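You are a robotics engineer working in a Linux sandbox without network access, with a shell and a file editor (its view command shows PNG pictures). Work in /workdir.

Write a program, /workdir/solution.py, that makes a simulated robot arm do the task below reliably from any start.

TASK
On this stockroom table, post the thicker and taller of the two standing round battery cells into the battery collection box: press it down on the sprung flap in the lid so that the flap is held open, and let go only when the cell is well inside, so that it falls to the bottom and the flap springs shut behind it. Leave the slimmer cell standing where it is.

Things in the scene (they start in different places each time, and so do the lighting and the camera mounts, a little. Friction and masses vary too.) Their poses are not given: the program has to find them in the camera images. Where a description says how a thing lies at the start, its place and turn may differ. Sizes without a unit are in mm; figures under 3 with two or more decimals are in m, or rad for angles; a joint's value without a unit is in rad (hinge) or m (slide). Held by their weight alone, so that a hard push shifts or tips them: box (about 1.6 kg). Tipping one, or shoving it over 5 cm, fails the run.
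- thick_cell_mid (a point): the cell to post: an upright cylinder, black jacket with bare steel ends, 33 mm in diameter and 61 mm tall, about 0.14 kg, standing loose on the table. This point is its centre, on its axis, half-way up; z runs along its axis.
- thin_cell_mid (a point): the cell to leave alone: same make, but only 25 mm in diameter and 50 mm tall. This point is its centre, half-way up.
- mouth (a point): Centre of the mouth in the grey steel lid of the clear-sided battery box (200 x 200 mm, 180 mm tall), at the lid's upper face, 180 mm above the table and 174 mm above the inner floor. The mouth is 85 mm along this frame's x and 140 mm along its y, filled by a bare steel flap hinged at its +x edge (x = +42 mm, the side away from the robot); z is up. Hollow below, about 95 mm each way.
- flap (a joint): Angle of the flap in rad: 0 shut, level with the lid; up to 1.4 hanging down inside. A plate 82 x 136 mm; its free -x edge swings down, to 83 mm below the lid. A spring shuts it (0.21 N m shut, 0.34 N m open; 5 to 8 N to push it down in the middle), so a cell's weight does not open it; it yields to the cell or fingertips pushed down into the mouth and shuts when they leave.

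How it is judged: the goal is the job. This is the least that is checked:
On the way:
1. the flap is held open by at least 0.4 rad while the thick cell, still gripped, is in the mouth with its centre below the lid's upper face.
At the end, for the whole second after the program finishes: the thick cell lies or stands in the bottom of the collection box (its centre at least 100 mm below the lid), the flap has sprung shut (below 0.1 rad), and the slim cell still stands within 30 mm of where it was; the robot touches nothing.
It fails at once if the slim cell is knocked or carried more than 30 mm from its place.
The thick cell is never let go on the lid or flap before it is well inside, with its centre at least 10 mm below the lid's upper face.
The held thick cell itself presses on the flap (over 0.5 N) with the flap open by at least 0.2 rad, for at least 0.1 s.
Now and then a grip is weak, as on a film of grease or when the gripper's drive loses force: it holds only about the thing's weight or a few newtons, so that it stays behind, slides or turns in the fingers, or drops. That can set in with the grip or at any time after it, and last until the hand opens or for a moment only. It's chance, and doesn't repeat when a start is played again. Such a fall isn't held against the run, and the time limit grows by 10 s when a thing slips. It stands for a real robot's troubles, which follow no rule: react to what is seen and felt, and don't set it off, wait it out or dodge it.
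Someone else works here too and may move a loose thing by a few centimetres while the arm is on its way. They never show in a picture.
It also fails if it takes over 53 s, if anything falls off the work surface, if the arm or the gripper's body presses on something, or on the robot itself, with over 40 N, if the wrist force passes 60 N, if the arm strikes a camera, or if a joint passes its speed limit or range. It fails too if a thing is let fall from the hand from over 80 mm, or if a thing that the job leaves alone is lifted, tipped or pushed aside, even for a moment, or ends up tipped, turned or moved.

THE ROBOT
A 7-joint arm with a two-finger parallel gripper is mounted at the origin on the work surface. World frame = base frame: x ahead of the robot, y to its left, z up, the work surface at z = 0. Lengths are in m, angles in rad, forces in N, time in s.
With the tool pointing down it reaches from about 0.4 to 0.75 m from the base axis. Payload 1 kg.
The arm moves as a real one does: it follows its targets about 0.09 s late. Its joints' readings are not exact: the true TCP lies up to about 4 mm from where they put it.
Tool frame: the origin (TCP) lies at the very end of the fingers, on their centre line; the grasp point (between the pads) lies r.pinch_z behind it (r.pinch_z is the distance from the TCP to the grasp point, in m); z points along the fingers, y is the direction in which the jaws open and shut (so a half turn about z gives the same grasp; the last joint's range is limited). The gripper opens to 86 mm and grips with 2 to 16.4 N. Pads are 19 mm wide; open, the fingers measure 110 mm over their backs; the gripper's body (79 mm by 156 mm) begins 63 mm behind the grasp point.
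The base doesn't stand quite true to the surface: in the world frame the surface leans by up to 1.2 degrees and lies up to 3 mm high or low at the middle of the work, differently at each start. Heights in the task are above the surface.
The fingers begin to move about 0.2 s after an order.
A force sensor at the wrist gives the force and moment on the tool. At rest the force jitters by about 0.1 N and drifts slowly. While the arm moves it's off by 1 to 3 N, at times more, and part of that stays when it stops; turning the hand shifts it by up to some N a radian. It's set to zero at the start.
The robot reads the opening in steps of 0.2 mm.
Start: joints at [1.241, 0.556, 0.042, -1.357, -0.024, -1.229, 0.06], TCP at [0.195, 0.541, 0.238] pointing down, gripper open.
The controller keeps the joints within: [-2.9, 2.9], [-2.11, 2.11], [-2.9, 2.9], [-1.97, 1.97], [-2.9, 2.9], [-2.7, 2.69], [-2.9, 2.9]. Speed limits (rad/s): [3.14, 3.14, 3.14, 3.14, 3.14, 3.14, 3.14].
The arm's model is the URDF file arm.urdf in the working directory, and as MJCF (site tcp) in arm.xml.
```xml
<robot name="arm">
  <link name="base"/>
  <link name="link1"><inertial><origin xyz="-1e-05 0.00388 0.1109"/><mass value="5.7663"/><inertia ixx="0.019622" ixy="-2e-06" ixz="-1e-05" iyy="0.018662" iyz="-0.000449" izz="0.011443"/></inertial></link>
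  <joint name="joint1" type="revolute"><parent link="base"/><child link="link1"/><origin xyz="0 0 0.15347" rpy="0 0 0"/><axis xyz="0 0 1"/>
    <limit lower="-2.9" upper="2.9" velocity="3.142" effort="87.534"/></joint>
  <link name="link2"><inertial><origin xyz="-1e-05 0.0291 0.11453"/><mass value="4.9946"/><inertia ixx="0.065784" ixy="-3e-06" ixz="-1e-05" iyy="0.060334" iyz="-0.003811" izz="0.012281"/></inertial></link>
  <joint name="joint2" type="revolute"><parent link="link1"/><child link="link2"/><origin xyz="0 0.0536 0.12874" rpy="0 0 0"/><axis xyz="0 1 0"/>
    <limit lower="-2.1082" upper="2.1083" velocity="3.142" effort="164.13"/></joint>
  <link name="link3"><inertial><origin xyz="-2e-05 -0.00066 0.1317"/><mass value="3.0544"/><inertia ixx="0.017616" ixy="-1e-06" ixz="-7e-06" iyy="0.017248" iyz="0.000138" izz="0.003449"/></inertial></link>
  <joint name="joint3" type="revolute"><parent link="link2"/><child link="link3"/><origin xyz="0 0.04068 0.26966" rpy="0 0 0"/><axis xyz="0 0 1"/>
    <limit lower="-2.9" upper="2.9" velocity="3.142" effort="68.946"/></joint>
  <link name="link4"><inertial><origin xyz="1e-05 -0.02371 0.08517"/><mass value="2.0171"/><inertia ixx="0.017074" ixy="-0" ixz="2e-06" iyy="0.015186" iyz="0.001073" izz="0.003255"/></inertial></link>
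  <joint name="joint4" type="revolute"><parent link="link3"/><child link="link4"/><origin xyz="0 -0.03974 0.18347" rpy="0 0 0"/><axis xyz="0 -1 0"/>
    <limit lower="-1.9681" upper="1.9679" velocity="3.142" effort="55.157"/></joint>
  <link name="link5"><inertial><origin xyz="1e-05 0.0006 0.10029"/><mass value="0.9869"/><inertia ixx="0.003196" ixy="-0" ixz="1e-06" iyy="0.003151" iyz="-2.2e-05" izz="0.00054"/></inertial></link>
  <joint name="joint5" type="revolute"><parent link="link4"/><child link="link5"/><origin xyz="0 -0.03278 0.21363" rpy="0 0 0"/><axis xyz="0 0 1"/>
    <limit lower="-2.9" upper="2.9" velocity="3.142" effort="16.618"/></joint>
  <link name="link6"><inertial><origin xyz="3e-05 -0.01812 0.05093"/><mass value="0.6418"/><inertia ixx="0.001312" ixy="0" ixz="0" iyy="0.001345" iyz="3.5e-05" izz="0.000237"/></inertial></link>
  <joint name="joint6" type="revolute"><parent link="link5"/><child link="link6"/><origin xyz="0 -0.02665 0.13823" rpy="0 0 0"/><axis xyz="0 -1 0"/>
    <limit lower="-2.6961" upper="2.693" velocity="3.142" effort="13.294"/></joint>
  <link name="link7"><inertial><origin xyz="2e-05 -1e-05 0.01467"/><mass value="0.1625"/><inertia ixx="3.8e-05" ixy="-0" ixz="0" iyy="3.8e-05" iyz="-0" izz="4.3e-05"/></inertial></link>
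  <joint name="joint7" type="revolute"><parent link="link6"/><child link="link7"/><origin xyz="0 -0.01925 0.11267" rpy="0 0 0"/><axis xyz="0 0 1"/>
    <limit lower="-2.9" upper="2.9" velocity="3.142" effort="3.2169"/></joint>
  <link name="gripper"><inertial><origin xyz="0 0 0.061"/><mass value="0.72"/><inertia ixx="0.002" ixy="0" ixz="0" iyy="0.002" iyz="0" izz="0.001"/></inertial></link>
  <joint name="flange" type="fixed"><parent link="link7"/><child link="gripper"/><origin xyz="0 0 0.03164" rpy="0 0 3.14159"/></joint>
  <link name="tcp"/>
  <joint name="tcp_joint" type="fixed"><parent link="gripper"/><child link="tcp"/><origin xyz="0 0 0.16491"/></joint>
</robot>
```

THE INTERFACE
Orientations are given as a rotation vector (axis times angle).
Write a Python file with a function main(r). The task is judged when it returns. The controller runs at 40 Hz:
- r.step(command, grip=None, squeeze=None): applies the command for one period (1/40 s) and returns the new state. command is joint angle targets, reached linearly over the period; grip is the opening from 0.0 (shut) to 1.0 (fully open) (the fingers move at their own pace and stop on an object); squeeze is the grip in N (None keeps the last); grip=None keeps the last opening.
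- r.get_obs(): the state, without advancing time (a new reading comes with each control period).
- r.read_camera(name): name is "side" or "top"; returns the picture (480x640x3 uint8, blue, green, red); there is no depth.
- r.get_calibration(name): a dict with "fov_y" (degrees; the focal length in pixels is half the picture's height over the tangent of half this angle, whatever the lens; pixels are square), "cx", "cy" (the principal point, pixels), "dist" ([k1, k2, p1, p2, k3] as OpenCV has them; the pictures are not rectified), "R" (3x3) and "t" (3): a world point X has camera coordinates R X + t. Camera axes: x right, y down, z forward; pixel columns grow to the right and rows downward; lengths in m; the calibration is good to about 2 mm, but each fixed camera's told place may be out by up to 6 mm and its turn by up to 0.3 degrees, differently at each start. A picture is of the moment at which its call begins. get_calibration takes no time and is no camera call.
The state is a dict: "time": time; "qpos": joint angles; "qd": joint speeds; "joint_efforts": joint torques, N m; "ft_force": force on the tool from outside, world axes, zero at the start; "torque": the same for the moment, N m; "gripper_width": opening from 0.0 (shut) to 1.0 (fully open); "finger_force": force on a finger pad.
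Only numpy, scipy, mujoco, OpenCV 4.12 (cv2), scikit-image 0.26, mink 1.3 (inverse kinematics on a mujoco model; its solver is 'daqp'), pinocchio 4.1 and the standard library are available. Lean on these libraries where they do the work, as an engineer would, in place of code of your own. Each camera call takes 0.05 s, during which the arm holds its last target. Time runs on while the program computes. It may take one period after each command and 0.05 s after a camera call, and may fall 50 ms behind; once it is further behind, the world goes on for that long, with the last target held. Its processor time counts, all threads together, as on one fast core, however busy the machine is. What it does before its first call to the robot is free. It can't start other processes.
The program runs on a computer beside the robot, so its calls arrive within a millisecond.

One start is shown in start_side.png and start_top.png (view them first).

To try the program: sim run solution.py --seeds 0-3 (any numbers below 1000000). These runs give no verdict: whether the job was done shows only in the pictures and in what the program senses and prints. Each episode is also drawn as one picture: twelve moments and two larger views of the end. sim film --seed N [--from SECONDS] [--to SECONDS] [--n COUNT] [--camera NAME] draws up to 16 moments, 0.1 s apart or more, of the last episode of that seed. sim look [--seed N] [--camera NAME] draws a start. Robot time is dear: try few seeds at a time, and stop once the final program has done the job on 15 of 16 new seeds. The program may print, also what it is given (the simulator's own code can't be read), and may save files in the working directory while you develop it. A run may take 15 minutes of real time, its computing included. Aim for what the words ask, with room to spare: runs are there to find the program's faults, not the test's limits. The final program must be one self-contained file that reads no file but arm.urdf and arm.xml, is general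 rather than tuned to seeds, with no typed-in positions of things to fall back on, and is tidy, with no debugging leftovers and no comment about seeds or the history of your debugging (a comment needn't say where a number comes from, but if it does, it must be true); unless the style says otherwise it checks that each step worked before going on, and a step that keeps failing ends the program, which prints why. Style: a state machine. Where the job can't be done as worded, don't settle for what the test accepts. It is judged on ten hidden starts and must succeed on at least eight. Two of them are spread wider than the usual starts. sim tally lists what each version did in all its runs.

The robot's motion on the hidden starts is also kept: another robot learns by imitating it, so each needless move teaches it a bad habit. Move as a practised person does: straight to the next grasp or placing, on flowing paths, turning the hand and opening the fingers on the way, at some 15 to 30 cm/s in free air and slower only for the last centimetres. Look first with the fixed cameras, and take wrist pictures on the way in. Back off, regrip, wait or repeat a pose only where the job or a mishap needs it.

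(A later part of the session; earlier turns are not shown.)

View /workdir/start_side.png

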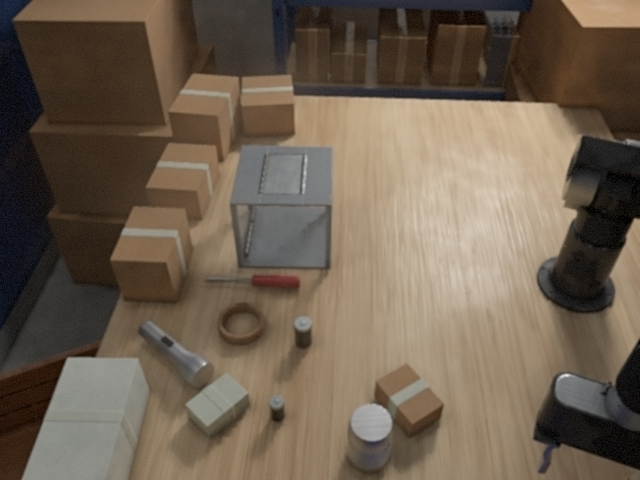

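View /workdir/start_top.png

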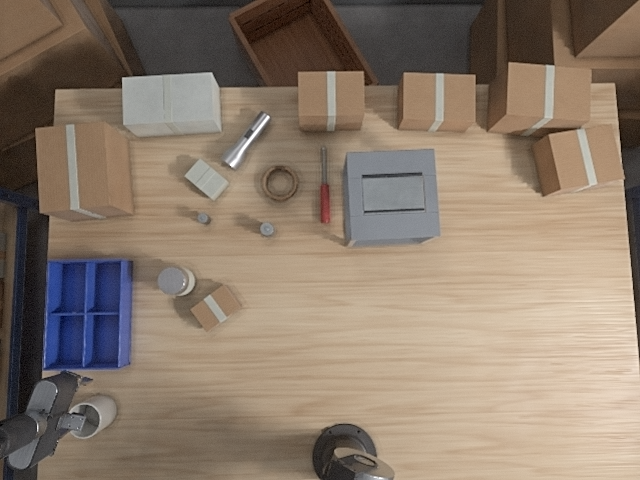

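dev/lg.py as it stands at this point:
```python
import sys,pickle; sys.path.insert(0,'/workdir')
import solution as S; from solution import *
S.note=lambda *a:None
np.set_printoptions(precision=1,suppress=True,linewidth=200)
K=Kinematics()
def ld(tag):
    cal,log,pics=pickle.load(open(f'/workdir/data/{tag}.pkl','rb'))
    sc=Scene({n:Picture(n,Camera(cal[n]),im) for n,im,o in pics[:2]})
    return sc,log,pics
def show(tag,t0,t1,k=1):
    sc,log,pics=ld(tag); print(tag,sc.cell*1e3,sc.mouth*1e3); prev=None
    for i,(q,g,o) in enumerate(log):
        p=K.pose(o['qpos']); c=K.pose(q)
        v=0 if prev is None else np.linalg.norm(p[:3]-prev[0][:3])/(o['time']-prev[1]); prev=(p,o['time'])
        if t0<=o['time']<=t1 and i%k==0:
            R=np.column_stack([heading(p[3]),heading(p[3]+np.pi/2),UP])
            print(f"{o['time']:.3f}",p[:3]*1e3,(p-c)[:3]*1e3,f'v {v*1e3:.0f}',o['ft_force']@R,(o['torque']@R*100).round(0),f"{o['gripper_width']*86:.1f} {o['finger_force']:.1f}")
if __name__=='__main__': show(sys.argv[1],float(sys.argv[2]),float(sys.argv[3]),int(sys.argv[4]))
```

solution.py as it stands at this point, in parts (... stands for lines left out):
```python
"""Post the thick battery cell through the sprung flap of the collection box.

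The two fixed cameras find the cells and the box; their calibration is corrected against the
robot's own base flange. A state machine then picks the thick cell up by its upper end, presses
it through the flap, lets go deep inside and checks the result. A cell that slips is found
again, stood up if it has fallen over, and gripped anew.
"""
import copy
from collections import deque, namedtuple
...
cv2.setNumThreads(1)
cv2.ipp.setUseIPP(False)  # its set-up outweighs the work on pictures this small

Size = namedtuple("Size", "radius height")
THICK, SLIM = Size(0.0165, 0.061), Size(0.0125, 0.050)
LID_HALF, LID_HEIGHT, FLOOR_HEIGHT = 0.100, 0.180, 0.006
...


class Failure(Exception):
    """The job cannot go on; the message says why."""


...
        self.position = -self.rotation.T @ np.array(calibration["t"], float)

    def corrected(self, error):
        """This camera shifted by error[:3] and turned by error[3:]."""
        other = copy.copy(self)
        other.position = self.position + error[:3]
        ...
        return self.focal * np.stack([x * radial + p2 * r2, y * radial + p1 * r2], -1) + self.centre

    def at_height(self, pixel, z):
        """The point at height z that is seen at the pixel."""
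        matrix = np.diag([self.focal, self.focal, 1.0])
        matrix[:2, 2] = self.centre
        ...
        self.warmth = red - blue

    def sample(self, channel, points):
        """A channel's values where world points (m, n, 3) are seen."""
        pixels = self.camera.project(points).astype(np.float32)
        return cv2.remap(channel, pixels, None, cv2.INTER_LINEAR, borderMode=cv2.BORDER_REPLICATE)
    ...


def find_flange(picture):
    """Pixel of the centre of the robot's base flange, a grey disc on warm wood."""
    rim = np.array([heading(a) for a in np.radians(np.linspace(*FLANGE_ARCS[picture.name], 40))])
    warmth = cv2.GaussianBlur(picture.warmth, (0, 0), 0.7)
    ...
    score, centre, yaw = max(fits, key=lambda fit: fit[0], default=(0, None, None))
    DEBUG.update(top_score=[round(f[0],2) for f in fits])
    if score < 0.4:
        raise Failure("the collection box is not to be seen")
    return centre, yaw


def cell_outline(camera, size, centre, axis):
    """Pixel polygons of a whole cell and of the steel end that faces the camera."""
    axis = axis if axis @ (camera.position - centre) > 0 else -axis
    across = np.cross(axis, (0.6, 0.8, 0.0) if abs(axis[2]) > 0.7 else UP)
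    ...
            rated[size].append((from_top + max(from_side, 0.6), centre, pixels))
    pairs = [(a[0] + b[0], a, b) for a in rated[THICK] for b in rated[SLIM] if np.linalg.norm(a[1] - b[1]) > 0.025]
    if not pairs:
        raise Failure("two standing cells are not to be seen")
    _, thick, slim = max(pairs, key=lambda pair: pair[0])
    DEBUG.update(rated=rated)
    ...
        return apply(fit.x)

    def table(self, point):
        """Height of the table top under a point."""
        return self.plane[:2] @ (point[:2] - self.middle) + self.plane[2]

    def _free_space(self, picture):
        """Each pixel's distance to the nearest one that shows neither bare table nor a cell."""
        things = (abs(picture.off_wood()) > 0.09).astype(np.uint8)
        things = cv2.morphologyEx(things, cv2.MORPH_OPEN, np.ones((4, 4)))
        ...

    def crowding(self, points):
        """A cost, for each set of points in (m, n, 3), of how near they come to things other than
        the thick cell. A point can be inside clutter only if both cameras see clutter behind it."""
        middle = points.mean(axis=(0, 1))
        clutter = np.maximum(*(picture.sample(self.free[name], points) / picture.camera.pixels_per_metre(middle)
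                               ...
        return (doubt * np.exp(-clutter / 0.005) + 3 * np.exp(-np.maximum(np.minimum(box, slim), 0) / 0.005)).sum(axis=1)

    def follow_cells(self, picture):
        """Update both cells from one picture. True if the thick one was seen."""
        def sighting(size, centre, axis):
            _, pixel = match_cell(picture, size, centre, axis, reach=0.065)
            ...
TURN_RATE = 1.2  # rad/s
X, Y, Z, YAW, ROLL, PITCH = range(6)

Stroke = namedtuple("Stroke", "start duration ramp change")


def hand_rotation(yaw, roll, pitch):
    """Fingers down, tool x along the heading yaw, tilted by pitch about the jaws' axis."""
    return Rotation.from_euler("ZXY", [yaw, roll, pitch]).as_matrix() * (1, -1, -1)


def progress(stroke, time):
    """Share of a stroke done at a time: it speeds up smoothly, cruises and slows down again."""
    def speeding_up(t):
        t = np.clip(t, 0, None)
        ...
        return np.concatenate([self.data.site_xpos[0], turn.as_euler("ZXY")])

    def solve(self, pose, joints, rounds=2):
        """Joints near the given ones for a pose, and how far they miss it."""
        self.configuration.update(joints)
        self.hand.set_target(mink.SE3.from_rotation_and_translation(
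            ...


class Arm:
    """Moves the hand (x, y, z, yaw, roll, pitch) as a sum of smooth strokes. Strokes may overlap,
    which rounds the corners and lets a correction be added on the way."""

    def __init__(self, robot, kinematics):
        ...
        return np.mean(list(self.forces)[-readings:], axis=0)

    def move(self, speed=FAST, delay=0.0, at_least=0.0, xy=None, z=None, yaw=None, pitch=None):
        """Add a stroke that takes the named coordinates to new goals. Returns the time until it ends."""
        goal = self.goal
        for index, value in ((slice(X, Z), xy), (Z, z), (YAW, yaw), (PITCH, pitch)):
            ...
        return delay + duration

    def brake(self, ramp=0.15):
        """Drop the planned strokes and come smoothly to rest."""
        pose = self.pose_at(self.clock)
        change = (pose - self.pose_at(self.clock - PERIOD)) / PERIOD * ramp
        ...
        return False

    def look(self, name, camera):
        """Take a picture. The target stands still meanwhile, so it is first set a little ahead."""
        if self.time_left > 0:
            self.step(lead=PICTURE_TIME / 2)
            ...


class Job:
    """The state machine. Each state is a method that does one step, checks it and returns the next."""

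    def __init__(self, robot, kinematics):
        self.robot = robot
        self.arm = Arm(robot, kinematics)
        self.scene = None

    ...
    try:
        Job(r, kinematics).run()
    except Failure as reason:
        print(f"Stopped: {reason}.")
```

```bash
cd /workdir; cat > solution.py <<'E'
"""Post the thick battery cell through the sprung flap of the collection box.

The two fixed cameras find the cells and the box; their calibration is corrected against the
robot's own base flange. A state machine (Job) then picks the thick cell up by its upper end,
presses it through the flap, lets go deep inside and checks the result. A cell that slips is
found again, stood up if it has fallen over, and gripped anew.
"""
import copy
from collections import Counter, deque, namedtuple

import cv2
import mink
import mujoco
import numpy as np
from scipy.optimize import least_squares
from scipy.spatial.transform import Rotation

cv2.setNumThreads(1)
cv2.ipp.setUseIPP(False)  # with IPP, matching small templates is many times slower

Size = namedtuple("Size", "radius height")
THICK, SLIM = Size(0.0165, 0.061), Size(0.0125, 0.050)
LID_HALF, LID_HEIGHT, MOUTH_HALF_Y = 0.100, 0.180, 0.070
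LID_BARS = (0.044, -0.035)  # x of the dark bars along the flap's hinge and free edge
FLANGE_RADIUS, FLANGE_CENTRE = 0.078, np.array([0.0, 0.0, 0.003])
FLANGE_ARCS = {"top": (-70, 115), "side": (-20, 180)}  # degrees of its rim that each camera sees
CAMERAS = ("top", "side")
UP = np.array([0.0, 0.0, 1.0])
X, Y, Z, YAW, ROLL, PITCH = range(6)


class Failure(Exception):
    """The job cannot go on; the message says why."""


def heading(angle):
    return np.array([np.cos(angle), np.sin(angle), 0.0])


def bearing(point):
    return np.arctan2(point[Y], point[X])


def distance(point):
    """Length of a vector seen from above."""
    return np.hypot(point[..., X], point[..., Y])


def span(half, step):
    count = round(half / step)
    return step * np.arange(-count, count + 1)


# ---------------------------------------------------------------- pictures

class Camera:
    def __init__(self, calibration):
        self.focal = 240 / np.tan(np.radians(calibration["fov_y"]) / 2)
        self.centre = np.array([calibration["cx"], calibration["cy"]])
        self.dist = np.array(calibration["dist"], float)
        self.rotation = np.array(calibration["R"], float)
        self.position = -self.rotation.T @ np.array(calibration["t"], float)

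    def corrected(self, error):
        """This camera shifted by error[:3] and turned by error[3:]."""
        other = copy.copy(self)
        other.position = self.position + error[:3]
        other.rotation = cv2.Rodrigues(error[3:])[0] @ self.rotation
        return other

    def project(self, points):
        local = (points - self.position) @ self.rotation.T
        x, y = local[..., X] / local[..., Z], local[..., Y] / local[..., Z]
        k1, k2, p1, p2, k3 = self.dist
        r2 = x * x + y * y
        scale = 1 + r2 * (k1 + r2 * (k2 + r2 * k3)) + 2 * (p1 * y + p2 * x)
        return self.focal * np.stack([x * scale + p2 * r2, y * scale + p1 * r2], -1) + self.centre

    def at_height(self, pixel, z):
        """The point at height z that is seen at the pixel."""
        matrix = np.diag([self.focal, self.focal, 1.0])
        matrix[:2, 2] = self.centre
        flat = cv2.undistortPoints(np.array([[pixel]], float), matrix, self.dist).ravel()
        ray = np.append(flat, 1.0) @ self.rotation
        return self.position + ray * (z - self.position[Z]) / ray[Z]

    def pixels_per_metre(self, point):
        return self.focal / ((point - self.position) @ self.rotation[Z])

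    def shows(self, point, margin):
        pixel = self.project(point)
        return bool(np.all((pixel >= margin) & (pixel < np.array([640, 480]) - margin)))

    def silhouette(self, balls):
        """Mask of the pixels that (centre, radius) balls cover."""
        mask = np.zeros((480, 640), np.uint8)
        for centre, radius in balls:
            scale = self.pixels_per_metre(centre)
            if 0 < scale < 4000:
                cv2.circle(mask, [round(v) for v in self.project(centre)], round(radius * scale), 1, -1)
        return mask > 0


class Picture:
    """A camera picture as log brightness (light) and log blue/red (cool). The latter is high on
    steel, low on wood and nearly blind to shadows."""

    def __init__(self, name, camera, bgr):
        self.name, self.camera = name, camera
        blue, green, red = cv2.split(bgr.astype(np.float32) + 8)
        self.light = cv2.log((blue + green + red) / 3)
        self.cool = cv2.log(blue / red)
        self.warmth = red - blue

    def sample(self, channel, points):
        """A channel's values where world points (m, n, 3) are seen."""
        pixels = self.camera.project(points).astype(np.float32)
        return cv2.remap(channel, pixels, None, cv2.INTER_LINEAR, borderMode=cv2.BORDER_REPLICATE)

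    def off_wood(self):
        """How much cooler each pixel is than the table top, which fills most of the picture's middle."""
        wood = np.median(self.cool[150:400:4, 150:500:4])
        small = cv2.resize(self.cool, None, fx=0.25, fy=0.25, interpolation=cv2.INTER_AREA)
        local = cv2.medianBlur(np.clip(128 + 200 * (small - wood), 0, 255).astype(np.uint8), 25)
        local = np.clip((local.astype(np.float32) - 128) / 200, -0.05, 0.08)
        return cv2.GaussianBlur(self.cool, (0, 0), 1.0) - wood - cv2.resize(local, (640, 480))


def spots(channel, size):
    """Response of a channel to spots some `size` pixels in radius."""
    return cv2.GaussianBlur(channel, (0, 0), size) - cv2.GaussianBlur(channel, (0, 0), 2.5 * size)


def peaks(response, least):
    """Pixels of a response's local maxima, the strongest first."""
    rows, cols = np.nonzero((response == cv2.dilate(response, np.ones((9, 9)))) & (response > least))
    return np.column_stack([cols, rows])[np.argsort(-response[rows, cols])]


def find_flange(picture):
    """Pixel of the centre of the robot's base flange, a grey disc on warm wood."""
    rim = np.array([heading(a) for a in np.radians(np.linspace(*FLANGE_ARCS[picture.name], 40))])
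    warmth = cv2.GaussianBlur(picture.warmth, (0, 0), 0.7)
    best = FLANGE_CENTRE
    for half, step in ((0.024, 0.002), (0.002, 0.0005)):
        centres = best + np.array([(x, y, 0) for x in span(half, step) for y in span(half, step)])
        outside, inside = (picture.sample(warmth, centres[:, None] + rim * (FLANGE_RADIUS + d))
                           for d in (0.002, -0.002))
        best = centres[np.argmax((outside - inside).mean(axis=1))]
    return picture.camera.project(best)


def lid_template(step):
    """The lid seen from above at `step` metres a pixel, rows along its x. The channels weigh edges
    across x, edges across y, the dark bars, and (against it) wood inside the outline."""
    x, y = np.meshgrid(*[span(LID_HALF + 0.004, step)] * 2, indexing="ij")

    def lines(across, along, places, half):
        weights = sum(np.maximum(1 - abs(across - p) / step, 0) for p in places) * (abs(along) < half)
        return weights / weights.sum()

    sides = (-LID_HALF, LID_HALF)
    border = abs(np.maximum(abs(x), abs(y)) - LID_HALF + 0.012) < 0.008
    return np.dstack([0.4 * lines(x, y, sides, LID_HALF),
                      0.4 * lines(y, x, sides, LID_HALF) + 0.1 * lines(y, x, (-MOUTH_HALF_Y, MOUTH_HALF_Y), 0.035),
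                      0.5 * lines(x, y, LID_BARS, MOUTH_HALF_Y - 0.002),
                      -1.0 * border / border.sum()]).astype(np.float32)


def best_lid_pose(picture, centre, yaws, reach, step):
    """The best (score, centre, yaw) of the lid on a grid around a guess."""
    template = lid_template(step)
    offsets = span((len(template) // 2) * step + reach, step)
    wide = span(1.42 * offsets[-1], step)
    x, y = np.meshgrid(wide, wide, indexing="ij")
    plan = picture.sample(cv2.merge([picture.light, 2 * picture.cool]), centre + np.dstack([x, y, 0 * x]))
    grey = np.median(plan[np.hypot(x, y) < 0.07][:, 1])
    gap, bar_gap = round(0.003 / step), round(0.008 / step)
    fits = []
    for yaw in yaws:
        turn = cv2.getRotationMatrix2D(((len(wide) - 1) / 2,) * 2, -np.degrees(yaw), 1.0)
        turn[:, 2] -= (len(wide) - len(offsets)) / 2
        view = cv2.warpAffine(plan, turn, (len(offsets),) * 2)
        light, cool = cv2.split(view)
        edges = [cv2.magnitude(*cv2.split(np.roll(view, gap, k) - np.roll(view, -gap, k))) for k in (0, 1)]
        bars = np.minimum(np.roll(light, bar_gap, 0), np.roll(light, -bar_gap, 0)) - light
        features = np.tanh(2 * cv2.merge([*edges, bars, np.maximum(grey - cool - 0.3, 0)]))
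        _, score, _, (col, row) = cv2.minMaxLoc(cv2.matchTemplate(features, template, cv2.TM_CCORR))
        along, across = offsets[np.array([row, col]) + len(template) // 2]
        fits.append((score, centre + along * heading(yaw) + across * heading(yaw + np.pi / 2), yaw))
    return max(fits, key=lambda fit: fit[0])


def fit_lid(picture, centre, yaw, reach, turn):
    """The best (score, centre, yaw) of the lid within reach and turn of a guess, coarse to fine."""
    _, centre, yaw = best_lid_pose(picture, centre, yaw + span(turn, 0.06), reach, 0.004)
    return best_lid_pose(picture, centre, yaw + span(min(turn, 0.045), 0.015), 0.006, 0.0015)


def find_lid(top):
    """Search the top picture for the lid: (score, centre, yaw), its x pointing away from the robot."""
    grey = ((top.off_wood() > 0.16) & (top.cool < 0.45)).astype(np.uint8)
    grey = cv2.morphologyEx(grey, cv2.MORPH_CLOSE, np.ones((7, 7)))
    cores = (cv2.distanceTransform(grey, cv2.DIST_L2, 5) > 35).astype(np.uint8)
    guesses = [top.camera.at_height(c, LID_HEIGHT) for c in cv2.connectedComponentsWithStats(cores)[3][1:]]
    fits = [fit_lid(top, guess, bearing(guess) / 2, 0.04, 1.3) for guess in guesses if 0.25 < distance(guess) < 0.85]
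    if not any(fit[0] > 0.5 for fit in fits):
        raise Failure("the collection box is not to be seen")
    return max(fits, key=lambda fit: fit[0])


def cell_outline(camera, size, centre, axis):
    """Pixel polygons of a whole cell and of the steel end that faces the camera."""
    axis = axis if axis @ (camera.position - centre) > 0 else -axis
    across = np.cross(axis, heading(0.0) if axis[Z] else UP)
    angles = np.linspace(0, 2 * np.pi, 24, endpoint=False)[:, None]
    rim = centre + size.radius * (np.cos(angles) * across + np.sin(angles) * np.cross(axis, across))
    near, band, far = (camera.project(rim + axis * d)
                       for d in (size.height / 2, size.height / 2 - 0.002, -size.height / 2))
    return [cv2.convexHull(np.vstack([near, other]).astype(np.float32))[:, 0] for other in (far, band)]


def match_cell(picture, size, centre, axis, reach):
    """Match a drawn cell (dark jacket, steel end) within reach of a guess, at the guess's height.
    Returns the correlation and the centre found."""
    camera = picture.camera
    if not camera.shows(centre + axis * size.height / 2, 4):
        return 0.0, centre
    polygons = cell_outline(camera, size, centre, axis)
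    corner = np.floor(polygons[0].min(axis=0)).astype(int) - 5
    width, height = np.ceil(polygons[0].max(axis=0)).astype(int) + 6 - corner
    shapes = []
    for polygon in polygons:
        fine = np.zeros((4 * height, 4 * width), np.float32)
        cv2.fillConvexPoly(fine, np.round(16 * (4 * (polygon - corner) + 1.5)).astype(np.int32), 1.0, shift=4)
        shapes.append(cv2.resize(fine, (width, height), interpolation=cv2.INTER_AREA))
    body, end = shapes
    on_wood = centre[Z] < LID_HEIGHT / 2  # on the lid the steel end has no colour of its own
    template = cv2.merge([cv2.GaussianBlur(-0.9 * (body - end), (0, 0), 0.8),
                          cv2.GaussianBlur((0.8 * end + 0.1 * body) * on_wood, (0, 0), 1.2)])
    near = cv2.dilate(body, cv2.getStructuringElement(cv2.MORPH_ELLIPSE, (9, 9)))
    near[max(480 - corner[Y], 0):] = 0
    weight = cv2.merge([near * (1 - cv2.dilate(end, np.ones((3, 3)))), near])  # the end's brightness is unknown

    pad = int(np.ceil(reach * camera.pixels_per_metre(centre))) + 1
    window = np.ix_(np.clip(corner[Y] + np.arange(-pad, height + pad), 0, 479),
                    np.clip(corner[X] + np.arange(-pad, width + pad), 0, 639))
    seen = cv2.merge([picture.light[window], 2 * picture.cool[window]])
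    scores = cv2.matchTemplate(seen - seen.mean(axis=(0, 1)), template, cv2.TM_CCOEFF_NORMED, mask=weight)
    scores = np.nan_to_num(scores, nan=0.0, posinf=0.0, neginf=0.0)
    _, score, _, (col, row) = cv2.minMaxLoc(scores[1:-1, 1:-1])
    around = scores[row:row + 3, col:col + 3]
    fraction = [np.clip((a - c) / min(2 * (a - 2 * b + c), -1e-6), -0.5, 0.5) for a, b, c in (around[1], around[:, 1])]
    return score, camera.at_height(camera.project(centre) + (col + 1 - pad, row + 1 - pad) + fraction, centre[Z])


def find_standing_cells(top, side):
    """Pixels of the thick and of the slim cell's centre, by the name of each camera that sees it."""
    cool = top.off_wood()
    surround = cv2.medianBlur(np.clip(cool * 255, 0, 255).astype(np.uint8), 25) / 255
    rated = {THICK: [], SLIM: []}
    for pixel in peaks(spots(cool, 2.5) * ((cool > 0.1) & (surround < 0.13)), 0.05):
        for size, candidates in rated.items():
            guess = top.camera.at_height(pixel, size.height) - UP * size.height / 2
            if not (0.25 < distance(guess) < 0.85 and guess[X] > 0.1):
                continue
            top_score, centre = match_cell(top, size, guess, UP, 0.005)
            if top_score < 0.55:
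                continue
            pixels = {"top": top.camera.project(centre)}
            side_score, from_side = match_cell(side, size, centre, UP, 0.018)
            if side_score > 0.65:
                pixels["side"] = side.camera.project(from_side)
            candidates.append((top_score + max(side_score, 0.65), centre, pixels))
    pairs = [(a, b) for a in rated[THICK] for b in rated[SLIM] if distance(a[1] - b[1]) > 0.025]
    if not pairs:
        raise Failure("two standing cells are not to be seen")
    thick, slim = max(pairs, key=lambda pair: pair[0][0] + pair[1][0])
    return thick[2], slim[2]


# ---------------------------------------------------------------- the scene

SURE = 0.75  # correlation at which one picture of a cell is trusted
MOVED = 0.004  # a shift that is more than the noise of one picture
CLUTTER_HEIGHT = 0.125  # the loose things around the cells are lower than this


class Scene:
    """Where things are, in the robot's frame: cell and axis (the thick one), slim, mouth, box_yaw."""

    def __init__(self, pictures):
        told = {name: picture.camera for name, picture in pictures.items()}
        flange = {name: find_flange(picture) for name, picture in pictures.items()}
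        for name, picture in pictures.items():
            shift = FLANGE_CENTRE - told[name].at_height(flange[name], FLANGE_CENTRE[Z])
            picture.camera = told[name].corrected(np.append(shift, np.zeros(3)))
        top, side = pictures["top"], pictures["side"]
        top_score, from_top, self.box_yaw = find_lid(top)
        side_score, from_side, _ = fit_lid(side, from_top, self.box_yaw, 0.02, 0.0)
        self.lid_scores = {"top": top_score, "side": side_score}
        lid = {"top": top.camera.project(from_top), "side": side.camera.project(from_side)}
        thick, slim = find_standing_cells(top, side)
        self.cell, self.slim, self.mouth = self._adjust(
            told, flange, [(thick, THICK.height / 2), (slim, SLIM.height / 2), (lid, LID_HEIGHT)])
        self.axis, self.cell_at_first = UP, self.cell
        for name, picture in pictures.items():
            picture.camera = self.cameras[name]
        self.first = pictures
        self.free = {name: self._free_space(picture) for name, picture in pictures.items()}

    def _adjust(self, told, flange, sightings):
        """Solve for both cameras' errors, the table's plane and the places of the sighted things
        (pixels, height above the table) together. Returns the places."""
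        guesses = np.array([told["top"].at_height(pixels["top"], z)[:Z] for pixels, z in sightings])
        self.middle = guesses.mean(axis=0)
        camera_spread, plane_spread = np.repeat([0.003, 0.002], 3), np.array([0.009, 0.009, 0.0025])
        pixel_spread = {"top": 0.4, "side": 0.7}

        def apply(x):
            self.cameras = {name: told[name].corrected(error * camera_spread)
                            for name, error in zip(CAMERAS, x[:12].reshape(2, 6))}
            self.plane = x[12:15] * plane_spread
            places = guesses + 0.001 * x[15:].reshape(-1, 2)
            return [np.append(xy, self.table(xy) + z) for xy, (_, z) in zip(places, sightings)]

        def residuals(x):
            seen = zip([FLANGE_CENTRE, *apply(x)], [flange, *(pixels for pixels, _ in sightings)])
            misses = [(self.cameras[name].project(point) - pixel) / pixel_spread[name]
                      for point, pixels in seen for name, pixel in pixels.items()]
            return np.concatenate([x[:15], *misses])

        return apply(least_squares(residuals, np.zeros(15 + guesses.size), loss="soft_l1", f_scale=2.0, ftol=1e-4).x)

    def _free_space(self, picture):
        """Each pixel's distance to the nearest one that shows neither bare table nor a cell."""
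        things = (abs(picture.off_wood()) > 0.09).astype(np.uint8)
        things = cv2.morphologyEx(things, cv2.MORPH_OPEN, np.ones((3, 3)))
        things = cv2.morphologyEx(things, cv2.MORPH_CLOSE, np.ones((5, 5)))
        for size, centre in ((THICK, self.cell), (SLIM, self.slim)):
            outline = np.round(cell_outline(picture.camera, size, centre, UP)[0]).astype(np.int32)
            cv2.fillConvexPoly(things, outline, 0)
            cv2.polylines(things, [outline], True, 0, 5)
        things[[0, -1]] = things[:, [0, -1]] = 1
        return cv2.distanceTransform(1 - things, cv2.DIST_L2, 3)

    @property
    def standing(self):
        return bool(self.axis[Z])

    def table(self, point):
        """Height of the table top under a point."""
        return self.plane[:2] @ (point[:Z] - self.middle) + self.plane[2]

    def box_axes(self):
        return np.array([heading(self.box_yaw), heading(self.box_yaw + np.pi / 2), UP])

    def beside_box(self, points):
        """How far points lie outside the box's outline; negative over it."""
        return abs((points - self.mouth) @ self.box_axes()[:Z].T).max(axis=-1) - LID_HALF

    def crowding(self, points):
        """A cost, for each set of points in (m, n, 3), of how near they come to things other than the
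        thick cell. Clutter can fill a point only if both cameras see clutter all the way down from it."""
        middle = points.mean(axis=(0, 1))
        clutter = np.max([picture.sample(self.free[name], points * (1, 1, share)) / picture.camera.pixels_per_metre(middle)
                          for name, picture in self.first.items() for share in (1.0, 0.5, 0.1)], axis=0)
        box = np.maximum(self.beside_box(points), points[..., Z] - self.mouth[Z])
        slim = np.maximum(distance(points - self.slim) - SLIM.radius, points[..., Z] - self.slim[Z] - SLIM.height / 2)
        return ((points[..., Z] < CLUTTER_HEIGHT) * np.exp(-clutter / 0.005)
                + 3 * np.exp(-np.maximum(np.minimum(box, slim), 0) / 0.005)).sum(axis=1)

    def follow_cells(self, picture):
        """Update both cells from one picture. True if the thick one was seen."""
        def sighting(size, centre, axis):
            _, centre = match_cell(picture, size, centre, axis, 0.065)
            return match_cell(picture, size, centre, axis, 0.002)

        thick_score, thick = sighting(THICK, self.cell, self.axis)
        slim_score, slim = sighting(SLIM, self.slim, UP)
        if distance(thick - slim) < 0.025:  # both matches lie on one cell
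            thick_score, slim_score = (thick_score, 0.0) if thick_score > slim_score else (0.0, slim_score)
        if slim_score > SURE and distance(slim - self.slim) > MOVED:
            self.slim = slim
        if thick_score > SURE and distance(thick - self.cell) > MOVED:
            self.cell = thick
        return thick_score > SURE

    def follow_box(self, picture):
        """Update the box from one picture. True if it fits clearly better in a new place."""
        stays, _, _ = best_lid_pose(picture, self.mouth, [self.box_yaw], 0.004, 0.004)
        score, centre, yaw = best_lid_pose(picture, self.mouth, self.box_yaw + span(0.3, 0.06), 0.06, 0.004)
        moved = score > max(stays + 0.1, 0.75 * self.lid_scores[picture.name])
        if moved:
            _, self.mouth, self.box_yaw = fit_lid(picture, centre, yaw, 0.004, 0.045)
        return moved

    def find_cell(self, pictures, arm_balls):
        """Look for the thick cell, standing or lying, on the table or the lid. True if it was found."""
        hidden = {picture.name: picture.camera.silhouette(arm_balls) for picture in pictures}

        def sees(picture, point):
            col, row = np.round(picture.camera.project(point)).astype(int)
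            return picture.camera.shows(point, 8) and not hidden[picture.name][row, col]

        def rate(foot, axis, reach):
            centre, scores = foot + UP * (THICK.height / 2 if axis[Z] else THICK.radius), []
            for picture in pictures:
                if sees(picture, centre):
                    score, found = match_cell(picture, THICK, centre, axis, 0.004 if scores else reach)
                    centre = (centre + found) / 2 if scores else found
                    scores.append(score)
            if not scores or distance(centre - self.slim) < 0.025:
                return 0.0, centre, axis
            return (np.mean(scores) if len(scores) > 1 else scores[0] - 0.15), centre, axis

        axes = [UP] + [heading(a) for a in np.linspace(0, np.pi, 10, endpoint=False)]
        fits = [rate(foot, axis, 0.022) for foot in self._changed_places(pictures, hidden) for axis in axes]
        score, centre, axis = max(fits, key=lambda fit: fit[0])
        if not axis[Z]:
            fits = [rate(centre - UP * THICK.radius, heading(bearing(axis) + a), 0.005) for a in span(0.2, 0.05)]
            score, centre, axis = max(fits, key=lambda fit: fit[0])
        if score > 0.62:
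            self.cell, self.axis = centre, axis
        return score > 0.62

    def _changed_places(self, pictures, hidden):
        """Points on the table or the lid where the thick cell has been, or something like it has appeared."""
        points = [self.cell, self.cell_at_first]
        for picture in pictures:
            first = self.first[picture.name]
            change = spots(first.light - picture.light + picture.cool - first.cool, 3.5) * ~hidden[picture.name]
            seen = []
            for pixel in peaks(change, 0.1):
                on_lid, on_table = (picture.camera.at_height(pixel, z + 0.02) for z in (self.mouth[Z], self.plane[2]))
                seen += [on_lid] * int(self.beside_box(on_lid) < 0)
                seen += [on_table] * int(self.beside_box(on_table) > 0 and 0.25 < distance(on_table) < 0.85)
            points += seen[:5]
        feet = []
        for point in points:
            foot = np.append(point[:Z], self.mouth[Z] if self.beside_box(point) < 0 else self.table(point))
            if all(distance(foot - other) > 0.012 for other in feet):
                feet.append(foot)
        return feet

    def something_new_in_box(self, before, after):
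        """Whether something of a cell's size has appeared on the box's floor between two pictures."""
        floor = np.array([[(x, y, 0.02 - LID_HEIGHT) for x in span(0.084, 0.004)] for y in span(0.084, 0.004)])
        change = spots(before.light - after.light, 4.0)
        return after.sample(change, self.mouth + floor @ self.box_axes()).max() > 0.04


# ---------------------------------------------------------------- the arm

PERIOD, PICTURE_TIME = 0.025, 0.05
FULL_OPENING, SQUEEZE = 0.086, 16.4
FAST, NEAR, PRESSING, FEELING = 0.28, 0.15, 0.10, 0.06  # m/s
TURN_RATE, JOINT_RATE = 1.2, 2.4  # rad/s

# The open hand in the tool frame: fingers, the body's lower and upper face, the housing on its
# -x side, and the wrist.
HAND = np.array([(x, side * y, z) for x in (-0.01, 0.01) for side in (-1, 1)
                 for y in (0.024, 0.034, 0.045) for z in (0, -0.03)]
                + [(x, y, z) for x in (-0.023, 0.023) for y in span(0.078, 0.026) for z in (-0.074, -0.13)]
                + [(-0.056, y, -0.085) for y in (-0.015, 0.015)]
                + [0.06 * heading(a) - UP * back for a in np.arange(6) * np.pi / 3 for back in (0.21, 0.3)])

Stroke = namedtuple("Stroke", "start duration ramp change")


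def hand_rotation(pose):
    """Fingers down, tool x along the heading yaw, tilted by pitch about the jaws' axis."""
    return Rotation.from_euler("ZXY", pose[..., YAW:]).as_matrix() * (1, -1, -1)


def hand_points(poses):
    return poses[:, None, :YAW] + HAND @ hand_rotation(poses).transpose(0, 2, 1)


def progress(stroke, time):
    """Share of a stroke done at a time: it speeds up smoothly, cruises and slows down again."""
    def speeding_up(t):
        t = max(t, 0.0)
        if t > stroke.ramp:
            return t - stroke.ramp / 2
        return (t - stroke.ramp / np.pi * np.sin(np.pi * t / stroke.ramp)) / 2

    cruise, t = stroke.duration - stroke.ramp, time - stroke.start
    return (speeding_up(t) - speeding_up(t - cruise)) / cruise


class Kinematics:
    def __init__(self):
        self.model = mujoco.MjModel.from_xml_path("arm.xml")
        self.data = mujoco.MjData(self.model)
        self.configuration = mink.Configuration(self.model)
        self.hand = mink.FrameTask("tcp", "site", position_cost=1.0, orientation_cost=0.3, lm_damping=1.0)
        elbow_up = mink.PostureTask(self.model, cost=[0, 0, 0.003, 0, 0, 0, 0])
        elbow_up.set_target(np.zeros(7))
        self.tasks = [self.hand, elbow_up, mink.DampingTask(self.model, 0.015)]
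        self.limits = [mink.ConfigurationLimit(self.model, gain=0.5, min_distance_from_limits=0.04)]

    def pose(self, joints):
        self.data.qpos[:] = joints
        mujoco.mj_kinematics(self.model, self.data)
        turn = Rotation.from_matrix(self.data.site_xmat[0].reshape(3, 3) * (1, -1, -1))
        return np.concatenate([self.data.site_xpos[0], turn.as_euler("ZXY")])

    def balls(self, joints):
        """(centre, radius) balls that cover the arm and the hand."""
        hand = hand_points(self.pose(joints)[None])[0]
        links = zip(self.data.xpos[1:-1], self.data.xpos[2:], (0.1, 0.12, 0.12, 0.09, 0.08, 0.07, 0.04))
        return ([(centre, radius) for a, b, radius in links for centre in np.linspace(a, b, 5)]
                + [(point, 0.016) for point in hand])

    def solve(self, pose, joints):
        """Joints near the given ones for a pose, and how far they miss it."""
        self.configuration.update(joints)
        self.hand.set_target(mink.SE3.from_rotation_and_translation(mink.SO3.from_matrix(hand_rotation(pose)), pose[:YAW]))
        for _ in range(2):
            velocity = mink.solve_ik(self.configuration, self.tasks, 1.0, "daqp", limits=self.limits)
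            self.configuration.integrate_inplace(velocity, 1.0)
        error = self.hand.compute_error(self.configuration)
        return self.configuration.q, np.linalg.norm(error * (1, 1, 1, 0.2, 0.2, 0.2))

    def can_follow(self, poses, joints):
        """Whether the hand can go along the straight lines through some poses."""
        for start, end in zip(poses, poses[1:]):
            for pose in np.linspace(start, end, 12)[1:]:
                joints, miss = self.solve(pose, joints)
                if miss > 0.015:
                    return False
        return self.solve(poses[-1], joints)[1] < 0.003


class Arm:
    """Moves the hand (x, y, z, yaw, roll, pitch) as a sum of smooth strokes. Strokes may overlap,
    which rounds the corners and lets a correction be added on the way."""

    def __init__(self, robot, kinematics):
        self.robot, self.kinematics = robot, kinematics
        self.state = robot.get_obs()
        self.joints = np.array(self.state["qpos"])
        self.origin, self.strokes, self.clock = kinematics.pose(self.joints), [], 0.0
        self.opening = FULL_OPENING
        self.wrenches = deque(maxlen=8)

    def pose_at(self, time):
        return self.origin + sum(s.change * progress(s, time) for s in self.strokes)

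    @property
    def goal(self):
        return self.origin + sum(s.change for s in self.strokes)

    @property
    def time_left(self):
        return max([s.start + s.duration - self.clock for s in self.strokes] + [0.0])

    @property
    def height(self):
        """Of the fingertips, as the joints report it."""
        return self.kinematics.pose(self.state["qpos"])[Z]

    @property
    def width(self):
        return self.state["gripper_width"] * FULL_OPENING

    def wrench(self, readings=2):
        """Force and moment at the wrist, averaged over the last readings."""
        return np.mean(list(self.wrenches)[-readings:], axis=0)

    def move(self, speed=FAST, delay=0.0, xy=None, z=None, yaw=None, pitch=None):
        """Add a stroke that takes the named coordinates to new goals. Returns the time until it ends."""
        goal = self.goal
        for index, value in ((slice(X, Z), xy), (Z, z), (YAW, yaw), (ROLL, 0.0), (PITCH, pitch)):
            if value is not None:
                goal[index] = value
        change = goal - self.goal
        length, turn = np.linalg.norm(change[:YAW]), np.linalg.norm(change[YAW:])
        if max(length, turn) < 1e-6:
            return 0.0
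        ramp = np.clip(np.sqrt(max(length / 0.6, turn / 3.0)), 0.1, 0.45)
        duration = max(length / speed, turn / TURN_RATE, ramp) + ramp
        self.strokes.append(Stroke(self.clock + delay, duration, ramp, change))
        return delay + duration

    def brake(self, ramp=0.15):
        """Drop the planned strokes and come smoothly to rest."""
        pose = self.pose_at(self.clock)
        change = (pose - self.pose_at(self.clock - PERIOD)) / PERIOD * ramp
        self.origin, self.strokes = pose - change / 2, [Stroke(self.clock - ramp, 2 * ramp, ramp, change)]

    def step(self, lead=0.0):
        self.clock += PERIOD
        change = self.kinematics.solve(self.pose_at(self.clock + lead), self.joints)[0] - self.joints
        self.joints = self.joints + change / max(1.0, abs(change).max() / (JOINT_RATE * PERIOD))
        self.state = self.robot.step(self.joints, grip=self.opening / FULL_OPENING, squeeze=SQUEEZE)
        self.wrenches.append(np.concatenate([self.state["ft_force"], self.state["torque"]]))

    def run(self, seconds=None, until=lambda: None):
        """Go on for some seconds, or to the end of the strokes. If until() cuts it short, return its value."""
        for _ in range(round((self.time_left if seconds is None else seconds) / PERIOD)):
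            self.step()
            event = until()
            if event:
                return event
        return None

    def look(self, name, camera):
        """Take a picture. The target stands still meanwhile, so it is first set a little ahead."""
        if self.time_left > 0:
            self.step(lead=PICTURE_TIME / 2)
            self.clock += PICTURE_TIME
        return Picture(name, camera, self.robot.read_camera(name))


# ---------------------------------------------------------------- the job

MAX_TRIES = 5
GRIP_DEPTH = 0.022  # fingertips below the cell's upper end
OVERHANG = THICK.height - GRIP_DEPTH
GRASP_OPENING, RELEASE_OPENING = 0.064, 0.046
TRAVEL_HEIGHT, LID_CLEARANCE = 0.14, 0.028
LAST_LOOK = 0.077  # fingertips above the grasp: from here the hand can still stop above the cell
POST_DEPTH = 0.060  # fingertips below the lid; the gripper's body begins 74 mm behind them
# Places along the mouth's x. The cell enters toward the flap's free edge, where it yields most easily.
# The hand ends nearer the hinge so that the fingertips stay on the flap's face: if its edge gets past
# them, it wedges against the pads and the box comes up with the hand.
ENTRY_X, RELEASE_X, EXIT_X = -0.011, -0.002, 0.003


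class Job:
    """The state machine. Each state is a method that does one step, checks it and returns the next.

    survey > reach > grip > carry > press > release > withdraw > check; after a mishap also
    search (the cell is lost), set_down (it is held badly or lying) and poke (it sticks in the flap).
    """

    def __init__(self, robot, kinematics):
        self.robot, self.kinematics = robot, kinematics
        self.arm = Arm(robot, kinematics)
        self.home = self.arm.goal
        self.scene = None
        self.empty_box = None  # side picture from just before the cell goes in
        self.trouble = ""

    def run(self):
        state, visits = self.survey, Counter()
        while state:
            visits[state] += 1
            if visits[state] > MAX_TRIES:
                raise Failure(f"{MAX_TRIES} tries at '{state.__name__}' were not enough; last, {self.trouble}")
            state = state()

    # -- helpers

    def mishap(self, trouble, remedy):
        self.trouble = trouble
        print(f"{self.arm.state['time']:.1f} s: {trouble}")
        self.arm.brake()
        return remedy

    def look(self, name):
        return self.arm.look(name, self.scene.cameras[name])

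    def see_cell(self):
        """Follow the cells with the side camera, or with the top one if that does not show the thick one."""
        scene = self.scene
        names = ("side", "top") if scene.cameras["side"].shows(scene.cell, 5) else ("top", "side")
        return any(scene.follow_cells(self.look(name)) for name in names)

    def cell_lost(self):
        return self.arm.width < 2 * THICK.radius - 0.004

    def grip_weak(self):
        return self.arm.state["finger_force"] < 0.6 * SQUEEZE

    def watch_grip(self):
        if self.cell_lost():
            return self.mishap("the cell slipped out of the fingers", self.search)
        if self.grip_weak():
            return self.mishap("the grip went weak", self.set_down)
        return None

    def in_mouth(self, x):
        return (self.scene.mouth + x * heading(self.scene.box_yaw))[:Z]

    def above_lid(self):
        return self.arm.height - self.scene.mouth[Z]

    def rise(self, z):
        """Start going up. On reversing, the joints' friction pulls the hand toward the base, which a
        small outward stroke makes up for. Returns the time the rise takes."""
        arm = self.arm
        arm.move(xy=(arm.goal[:YAW] + 0.004 * heading(bearing(arm.goal)))[:Z])
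        return arm.move(z=z)

    def travel_height(self, pose, hang):
        """Fingertip height for the way to a pose, with something hanging below them by `hang`."""
        here = self.arm.goal
        if distance(pose - here) < 0.015 and np.all(abs(pose - here)[YAW:] < 0.15):
            return here[Z]
        margin = 0.25 if max(abs(pose[PITCH]), abs(here[PITCH])) > 0.1 else 0.06
        passes_box = self.scene.beside_box(np.linspace(here[:YAW], pose[:YAW], 30)).min() < margin
        floor = self.scene.mouth[Z] + LID_CLEARANCE if passes_box else TRAVEL_HEIGHT
        return max(floor + hang, pose[Z] + 0.05)

    def go_over(self, pose, z):
        """Start for the point at height z over a pose, rising first if need be. Returns the time it takes."""
        arm = self.arm
        delay = 0.0
        if z > arm.goal[Z] + 0.005:
            box_is_near = self.scene.beside_box(arm.goal[:YAW]) < 0.09
            delay = self.rise(z) * (0.7 if box_is_near else 0.45)
        arm.move(delay=delay, xy=pose[:Z], z=z, yaw=pose[YAW], pitch=pose[PITCH])
        return arm.time_left

    def cheapest(self, poses, costs, hang=0.0):
        """The cheapest of some hand poses that the arm can get to."""
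        for pose in poses[np.argsort(costs)[:12]]:
            if not pose[PITCH] and 0.38 < distance(pose) < 0.74:
                return pose
            over = np.r_[pose[:Z], self.travel_height(pose, hang), pose[YAW:]]
            risen = np.r_[self.arm.goal[:Z], over[Z], self.arm.goal[YAW:]]
            if self.kinematics.can_follow([self.arm.goal, risen, over, pose], self.arm.joints):
                return pose
        raise Failure("the cell is out of the arm's reach")

    def plan_grasp(self):
        """A hand pose at the cell that is clear of its neighbours and takes little turning."""
        scene, now = self.scene, self.arm.goal[YAW]
        if scene.standing:
            tip = scene.cell + UP * (THICK.height / 2 - GRIP_DEPTH)
            poses = np.array([[*tip, yaw, 0, 0] for yaw in now + span(np.pi, 0.1) if abs(yaw - bearing(tip)) < 2.2])
            view = bearing(scene.cameras["side"].position - tip)
            costs = np.maximum(abs(np.sin(poses[:, YAW] - view)) - 0.6, 0)  # a finger would hide the cell
            costs += 0.2 * abs(poses[:, YAW] - scene.box_yaw)
        else:
            # The hand leans over the end that is to be the upper one, so that a quarter turn about
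            # the jaws' axis stands the cell up with the hand still clear of the table.
            yaws = [yaw for yaw in bearing(scene.axis) + span(2 * np.pi, np.pi) if abs(yaw - bearing(scene.cell)) < 2.5]
            poses = np.array([[*(scene.cell + 0.003 * np.sign(pitch) * heading(yaw) - 0.005 * UP), yaw, 0, pitch]
                              for yaw in yaws for pitch in (-0.52, -0.35, 0.6)])
            costs = 2 * abs(abs(poses[:, PITCH]) - 0.52) + 0.5 * (poses[:, PITCH] > 0)
        return self.cheapest(poses, costs + 0.5 * abs(poses[:, YAW] - now) + scene.crowding(hand_points(poses)))

    def plan_set_down(self):
        """A hand pose that stands the held cell on a clear, well seen part of the table nearby."""
        scene, here = self.scene, self.arm.goal
        pitch = 0.0 if scene.standing else self.grasp[PITCH] - np.sign(self.grasp[PITCH]) * np.pi / 2
        places = [here[:YAW] * (1, 1, 0)] + [radius * heading(angle) for radius in np.arange(0.43, 0.66, 0.04)
                                             for angle in span(0.8, 0.08)]
        places = [p for p in places if 0.39 < distance(p) < 0.72 and scene.cameras["side"].shows(p, 15)
                  and scene.beside_box(p) > 0.06]
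        poses = np.array([[*p[:Z], scene.table(p) + OVERHANG, yaw, 0, pitch] for p in places
                          for yaw in [bearing(p) + np.pi / 2, bearing(p) - np.pi / 2] + [here[YAW]] * scene.standing])
        foot = np.array([radius * heading(a) + (0.01 - OVERHANG) * UP
                         for radius in (0.01, 0.025, 0.045) for a in np.arange(8) * np.pi / 4])
        points = np.concatenate([hand_points(poses), poses[:, None, :YAW] + foot], axis=1)
        costs = 0.3 * scene.crowding(points) + 10 * distance(poses - here) + 0.5 * abs(poses[:, YAW] - here[YAW])
        return self.cheapest(poses, costs, OVERHANG)

    # -- states

    def survey(self):
        """Find the cells and the box."""
        self.scene = Scene({name: self.arm.look(name, Camera(self.robot.get_calibration(name))) for name in CAMERAS})
        return self.reach

    def reach(self):
        """Bring the open fingers down around the cell, watching on the way whether it is moved."""
        arm, scene = self.arm, self.scene
        self.grasp = self.plan_grasp()
        arm.opening = GRASP_OPENING
        if self.go_over(self.grasp, self.travel_height(self.grasp, 0.0)) > 1.2 and scene.standing:
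            arm.run(arm.time_left - 0.75)
            scene.follow_cells(self.look("top"))
            self.grasp = self.plan_grasp()
            arm.move(xy=self.grasp[:Z], yaw=self.grasp[YAW])
        from_high = arm.goal[Z] > self.grasp[Z] + LAST_LOOK
        arm.move(NEAR, delay=max(arm.time_left - 0.35, 0), z=self.grasp[Z])
        if from_high:
            arm.run(until=lambda: arm.pose_at(arm.clock)[Z] < self.grasp[Z] + LAST_LOOK)
            cell, slim = scene.cell, scene.slim
            self.see_cell()
            if scene.cell is not cell or (scene.slim is not slim and distance(scene.slim - cell) < 0.1):
                arm.brake()
                if not scene.standing:
                    arm.run()
                    return self.reach
                self.grasp = self.plan_grasp()
                across = arm.move(NEAR, xy=self.grasp[:Z], yaw=self.grasp[YAW])
                arm.move(NEAR, delay=max(across - 0.25, 0), z=self.grasp[Z])
        free = arm.wrench(8)
        if arm.run(arm.time_left - 0.1, until=lambda: arm.wrench()[Z] - free[Z] > 6):
            return self.mishap("a finger came down on something", self.search)
        return self.grip

    def grip(self):
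        """Shut the fingers, check on the box meanwhile, and check what they hold."""
        arm = self.arm
        arm.opening = 0.0
        arm.run(0.1)
        self.scene.follow_box(self.look("top"))

        def holds_cell():
            return abs(arm.width - 2 * THICK.radius) < 0.0015

        arm.run(0.8, until=lambda: holds_cell() and arm.state["finger_force"] > 0.9 * SQUEEZE)
        if not holds_cell():
            return self.mishap(f"the fingers shut to {arm.width * 1000:.0f} mm, not on the thick cell", self.search)
        if self.grip_weak():
            arm.opening = RELEASE_OPENING
            arm.run(0.4)
            return self.mishap("the fingers did not grip firmly", self.grip)
        return self.carry if self.scene.standing else self.set_down

    def carry(self):
        """Take the cell over the mouth, the jaws along its long side."""
        arm, scene = self.arm, self.scene
        yaw = scene.box_yaw + np.pi * round((arm.goal[YAW] - scene.box_yaw) / np.pi * 0.7)
        yaw = yaw if abs(yaw - bearing(scene.mouth)) < 2.6 else scene.box_yaw
        self.go_over(np.r_[self.in_mouth(ENTRY_X), 0, yaw, 0, 0], scene.mouth[Z] + LID_CLEARANCE + OVERHANG)
        remedy = arm.run(arm.time_left - 0.45, until=self.watch_grip)
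        if remedy:
            return remedy
        self.empty_box = self.look("side")
        yaw -= scene.box_yaw
        if scene.follow_box(self.empty_box):
            arm.move(xy=self.in_mouth(ENTRY_X), yaw=yaw + scene.box_yaw)
        return arm.run(arm.time_left - 0.25, until=self.watch_grip) or self.press

    def press(self):
        """Push the flap open with the cell until the cell is deep inside."""
        arm, scene = self.arm, self.scene
        free = arm.wrench(8)
        arm.move(PRESSING, z=scene.mouth[Z] - POST_DEPTH)
        arm.move(0.02, delay=0.9, xy=self.in_mouth(RELEASE_X))
        opened = False

        def watch():
            nonlocal opened
            felt, height = arm.wrench() - free, self.above_lid()
            # The flap, once well open, pushes the cell away from the hinge, which bends the wrist.
            opened = opened or (height < 0.02 and felt[3:] @ scene.box_axes()[Y] > 0.36)
            if np.linalg.norm(felt[:3]) > 18:
                if height < 0.015 - POST_DEPTH:
                    return self.mishap("the hand met the lid", self.release)
                return self.mishap("the cell met something hard instead of the flap", self.carry)
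            if opened and (height < 0.005 or self.cell_lost()):
                return None  # the cell is in the mouth: whatever the grip does now, it has to go through
            if height > OVERHANG + 0.014 and felt[Z] > 4:
                return self.mishap("the cell has slid down in the fingers", self.set_down)
            if height < -0.006:
                return self.mishap("the cell slides up in the fingers and does not open the flap", self.set_down)
            return self.watch_grip()

        return arm.run(arm.time_left - 0.1, until=watch) or self.release

    def release(self):
        """Open the fingers enough for the cell to fall."""
        arm = self.arm
        arm.opening = RELEASE_OPENING
        if not arm.run(1.0, until=lambda: arm.width > RELEASE_OPENING - 0.004):
            return self.mishap("the fingers did not open", self.release)
        arm.run(0.075)
        return self.withdraw

    def withdraw(self):
        """Draw the fingers out, feeling whether the flap follows them up to the lid."""
        arm, scene = self.arm, self.scene
        start, felt = arm.wrench(), []
        arm.move(xy=self.in_mouth(EXIT_X))
        arm.move(NEAR, z=scene.mouth[Z] + 0.035)

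        def snagged():
            felt.append((self.above_lid(), arm.wrench()))
            return arm.wrench()[Z] < start[Z] - 11

        if arm.run(arm.time_left + 0.1, until=snagged):
            return self.mishap("the fingers caught on the flap", self.poke)
        pushed = [height for height, wrench in felt if np.linalg.norm((wrench - arm.wrench(4))[:3]) > 3]
        if max(pushed, default=-1.0) < -0.02:
            return self.mishap("the flap did not follow the fingers up", self.poke)
        return self.check

    def poke(self):
        """Push the flap wide open with the fingertips, to free them or a cell that sticks in it."""
        arm = self.arm
        start = arm.wrench()
        arm.move(PRESSING, z=self.scene.mouth[Z] - POST_DEPTH + 0.004)
        arm.move(0.04, delay=0.3, xy=self.in_mouth(EXIT_X + 0.007))
        if arm.run(until=lambda: arm.wrench()[Z] > max(start[Z], 0) + 22):
            arm.brake()
        arm.run(0.2)
        return self.withdraw

    def check(self):
        """Confirm that the cell is in the box, or at least nowhere else."""
        side = self.look("side")
        if self.scene.something_new_in_box(self.empty_box, side):
            print("Done: the cell is in the box and the flap has shut.")
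        elif self.scene.find_cell([self.look("top"), side], self.kinematics.balls(self.arm.joints)):
            return self.mishap("the cell is still outside the box", self.reach)
        else:
            print("Done: the flap has shut; the cell is not outside, but the box's frame hides it.")
        return None

    def search(self):
        """Find the cell after a mishap, moving the arm out of the view only as far as needed."""
        arm, scene = self.arm, self.scene
        arm.opening = GRASP_OPENING
        arm.run(0.5)
        if arm.goal[Z] < scene.cell[Z] + 0.06 and distance(arm.goal - scene.cell) < 0.08:
            arm.move(NEAR, z=scene.cell[Z] + 0.075)
        elif self.above_lid() < OVERHANG + LID_CLEARANCE and scene.beside_box(arm.goal[:YAW]) < 0:
            arm.move(NEAR, z=scene.mouth[Z] + THICK.height + 0.03)
        arm.run()
        here = arm.goal
        aside = np.r_[0.42 * heading(bearing(here) - 0.5), bearing(here), 0, 0]
        for lookout in (None, aside, self.home):
            if lookout is not None:
                self.go_over(lookout, scene.mouth[Z] + THICK.height + 0.03)
                arm.run(arm.time_left + 0.1)
            if self.see_cell_at_rest():
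                return self.reach
        if self.empty_box and scene.something_new_in_box(self.empty_box, self.look("side")):
            raise Failure("the cell fell into the box before it had been pressed well inside")
        raise Failure("the cell slipped and is nowhere to be seen")

    def see_cell_at_rest(self):
        """Find the cell and, if it lies, watch it until it has stopped rolling."""
        scene, before = self.scene, None
        for _ in range(12):
            if not scene.find_cell([self.look(name) for name in CAMERAS], self.kinematics.balls(self.arm.joints)):
                return False
            if scene.standing or (before is not None and distance(scene.cell - before) < 0.002):
                break
            before = scene.cell
            self.arm.run(0.2)
        return True

    def set_down(self):
        """Stand the held cell on the table and let go, to grip it anew."""
        arm, scene = self.arm, self.scene
        arm.run(until=self.cell_lost)
        held = hand_rotation(self.grasp).T @ (scene.cell - self.grasp[:YAW])
        pose = self.plan_set_down()
        self.go_over(pose, self.travel_height(pose, OVERHANG))
        arm.move(delay=max(arm.time_left - 0.3, 0), z=min(arm.goal[Z], pose[Z] + 0.025))
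        if arm.run(arm.time_left, until=self.cell_lost) or self.cell_lost():
            return self.mishap("the cell slipped out of the fingers", self.search)
        free = arm.wrench(3)
        arm.move(FEELING, z=scene.table(pose) + (0.004 if scene.standing else 0.02))
        if arm.run(until=lambda: arm.wrench()[Z] - free[Z] > 4):
            arm.brake(0.05)
            arm.move(z=arm.height)
        arm.opening = GRASP_OPENING
        arm.run(0.45)
        centre = pose[:YAW] + hand_rotation(pose) @ held
        scene.cell, scene.axis = np.append(centre[:Z], scene.table(centre) + THICK.height / 2), UP
        arm.move(NEAR, xy=scene.cell[:Z], z=scene.table(centre) + OVERHANG, pitch=0.0)
        arm.run()
        return self.reach if self.see_cell() else self.search


def main(r):
    kinematics = Kinematics()
    try:
        Job(r, kinematics).run()
    except Failure as reason:
        print(f"Stopped: {reason}.")
E
sed -i 's/^S.note.*//' dev/lg.py; rm part_*.py
python3 - <<'E'
import sys; sys.path.insert(0,'dev')
from lg import *
class R:
    def __init__(s,o): s.o=o
    def get_obs(s): return s.o
for i in range(16):
  sc,log,pics=ld(f'a_{i}')
  j=Job(R(log[0][2]),K); j.scene=sc; g=j.plan_grasp()
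  sides=[Picture('side',sc.cameras['side'],im) for n,im,o in pics if n=='side']
  floor = np.array([[(x, y, 0.02 - LID_HEIGHT) for x in span(0.084, 0.004)] for y in span(0.084, 0.004)])
  f=lambda a,b: b.sample(spots(a.light-b.light,4.),sc.mouth+floor@sc.box_axes()).max()
  print(i,'yaw %.2f crowd %.2f'%(g[3],sc.crowding(hand_points(g[None]))[0]),'new %.3f'%f(sides[-2],sides[-1]),'neg %.3f'%f(sides[0],sides[-2]))
E
```

```text
0 yaw 1.22 crowd 0.03 new 0.276 neg 0.007
1 yaw 1.02 crowd 0.03 new 0.198 neg 0.019
2 yaw 1.22 crowd 0.01 new 0.466 neg 0.009
3 yaw 1.12 crowd 0.19 new 0.302 neg 0.007
4 yaw 1.22 crowd 0.01 new 0.338 neg 0.004
5 yaw 1.22 crowd 0.00 new 0.256 neg 0.098
6 yaw 1.42 crowd 0.17 new 0.250 neg 0.010
7 yaw 1.22 crowd 0.01 new 0.383 neg 0.020
8 yaw 1.33 crowd 0.24 new 0.285 neg 0.017
9 yaw 0.72 crowd 0.06 new 0.293 neg 0.008
10 yaw 1.03 crowd 0.02 new 0.211 neg 0.022
11 yaw 1.22 crowd 0.00 new 0.390 neg 0.012
12 yaw 1.22 crowd 0.00 new 0.285 neg 0.006
13 yaw 1.23 crowd 0.00 new 0.262 neg 0.037
14 yaw 1.22 crowd 0.00 new 0.337 neg 0.005
15 yaw 1.22 crowd 0.00 new 0.035 neg 0.304
```

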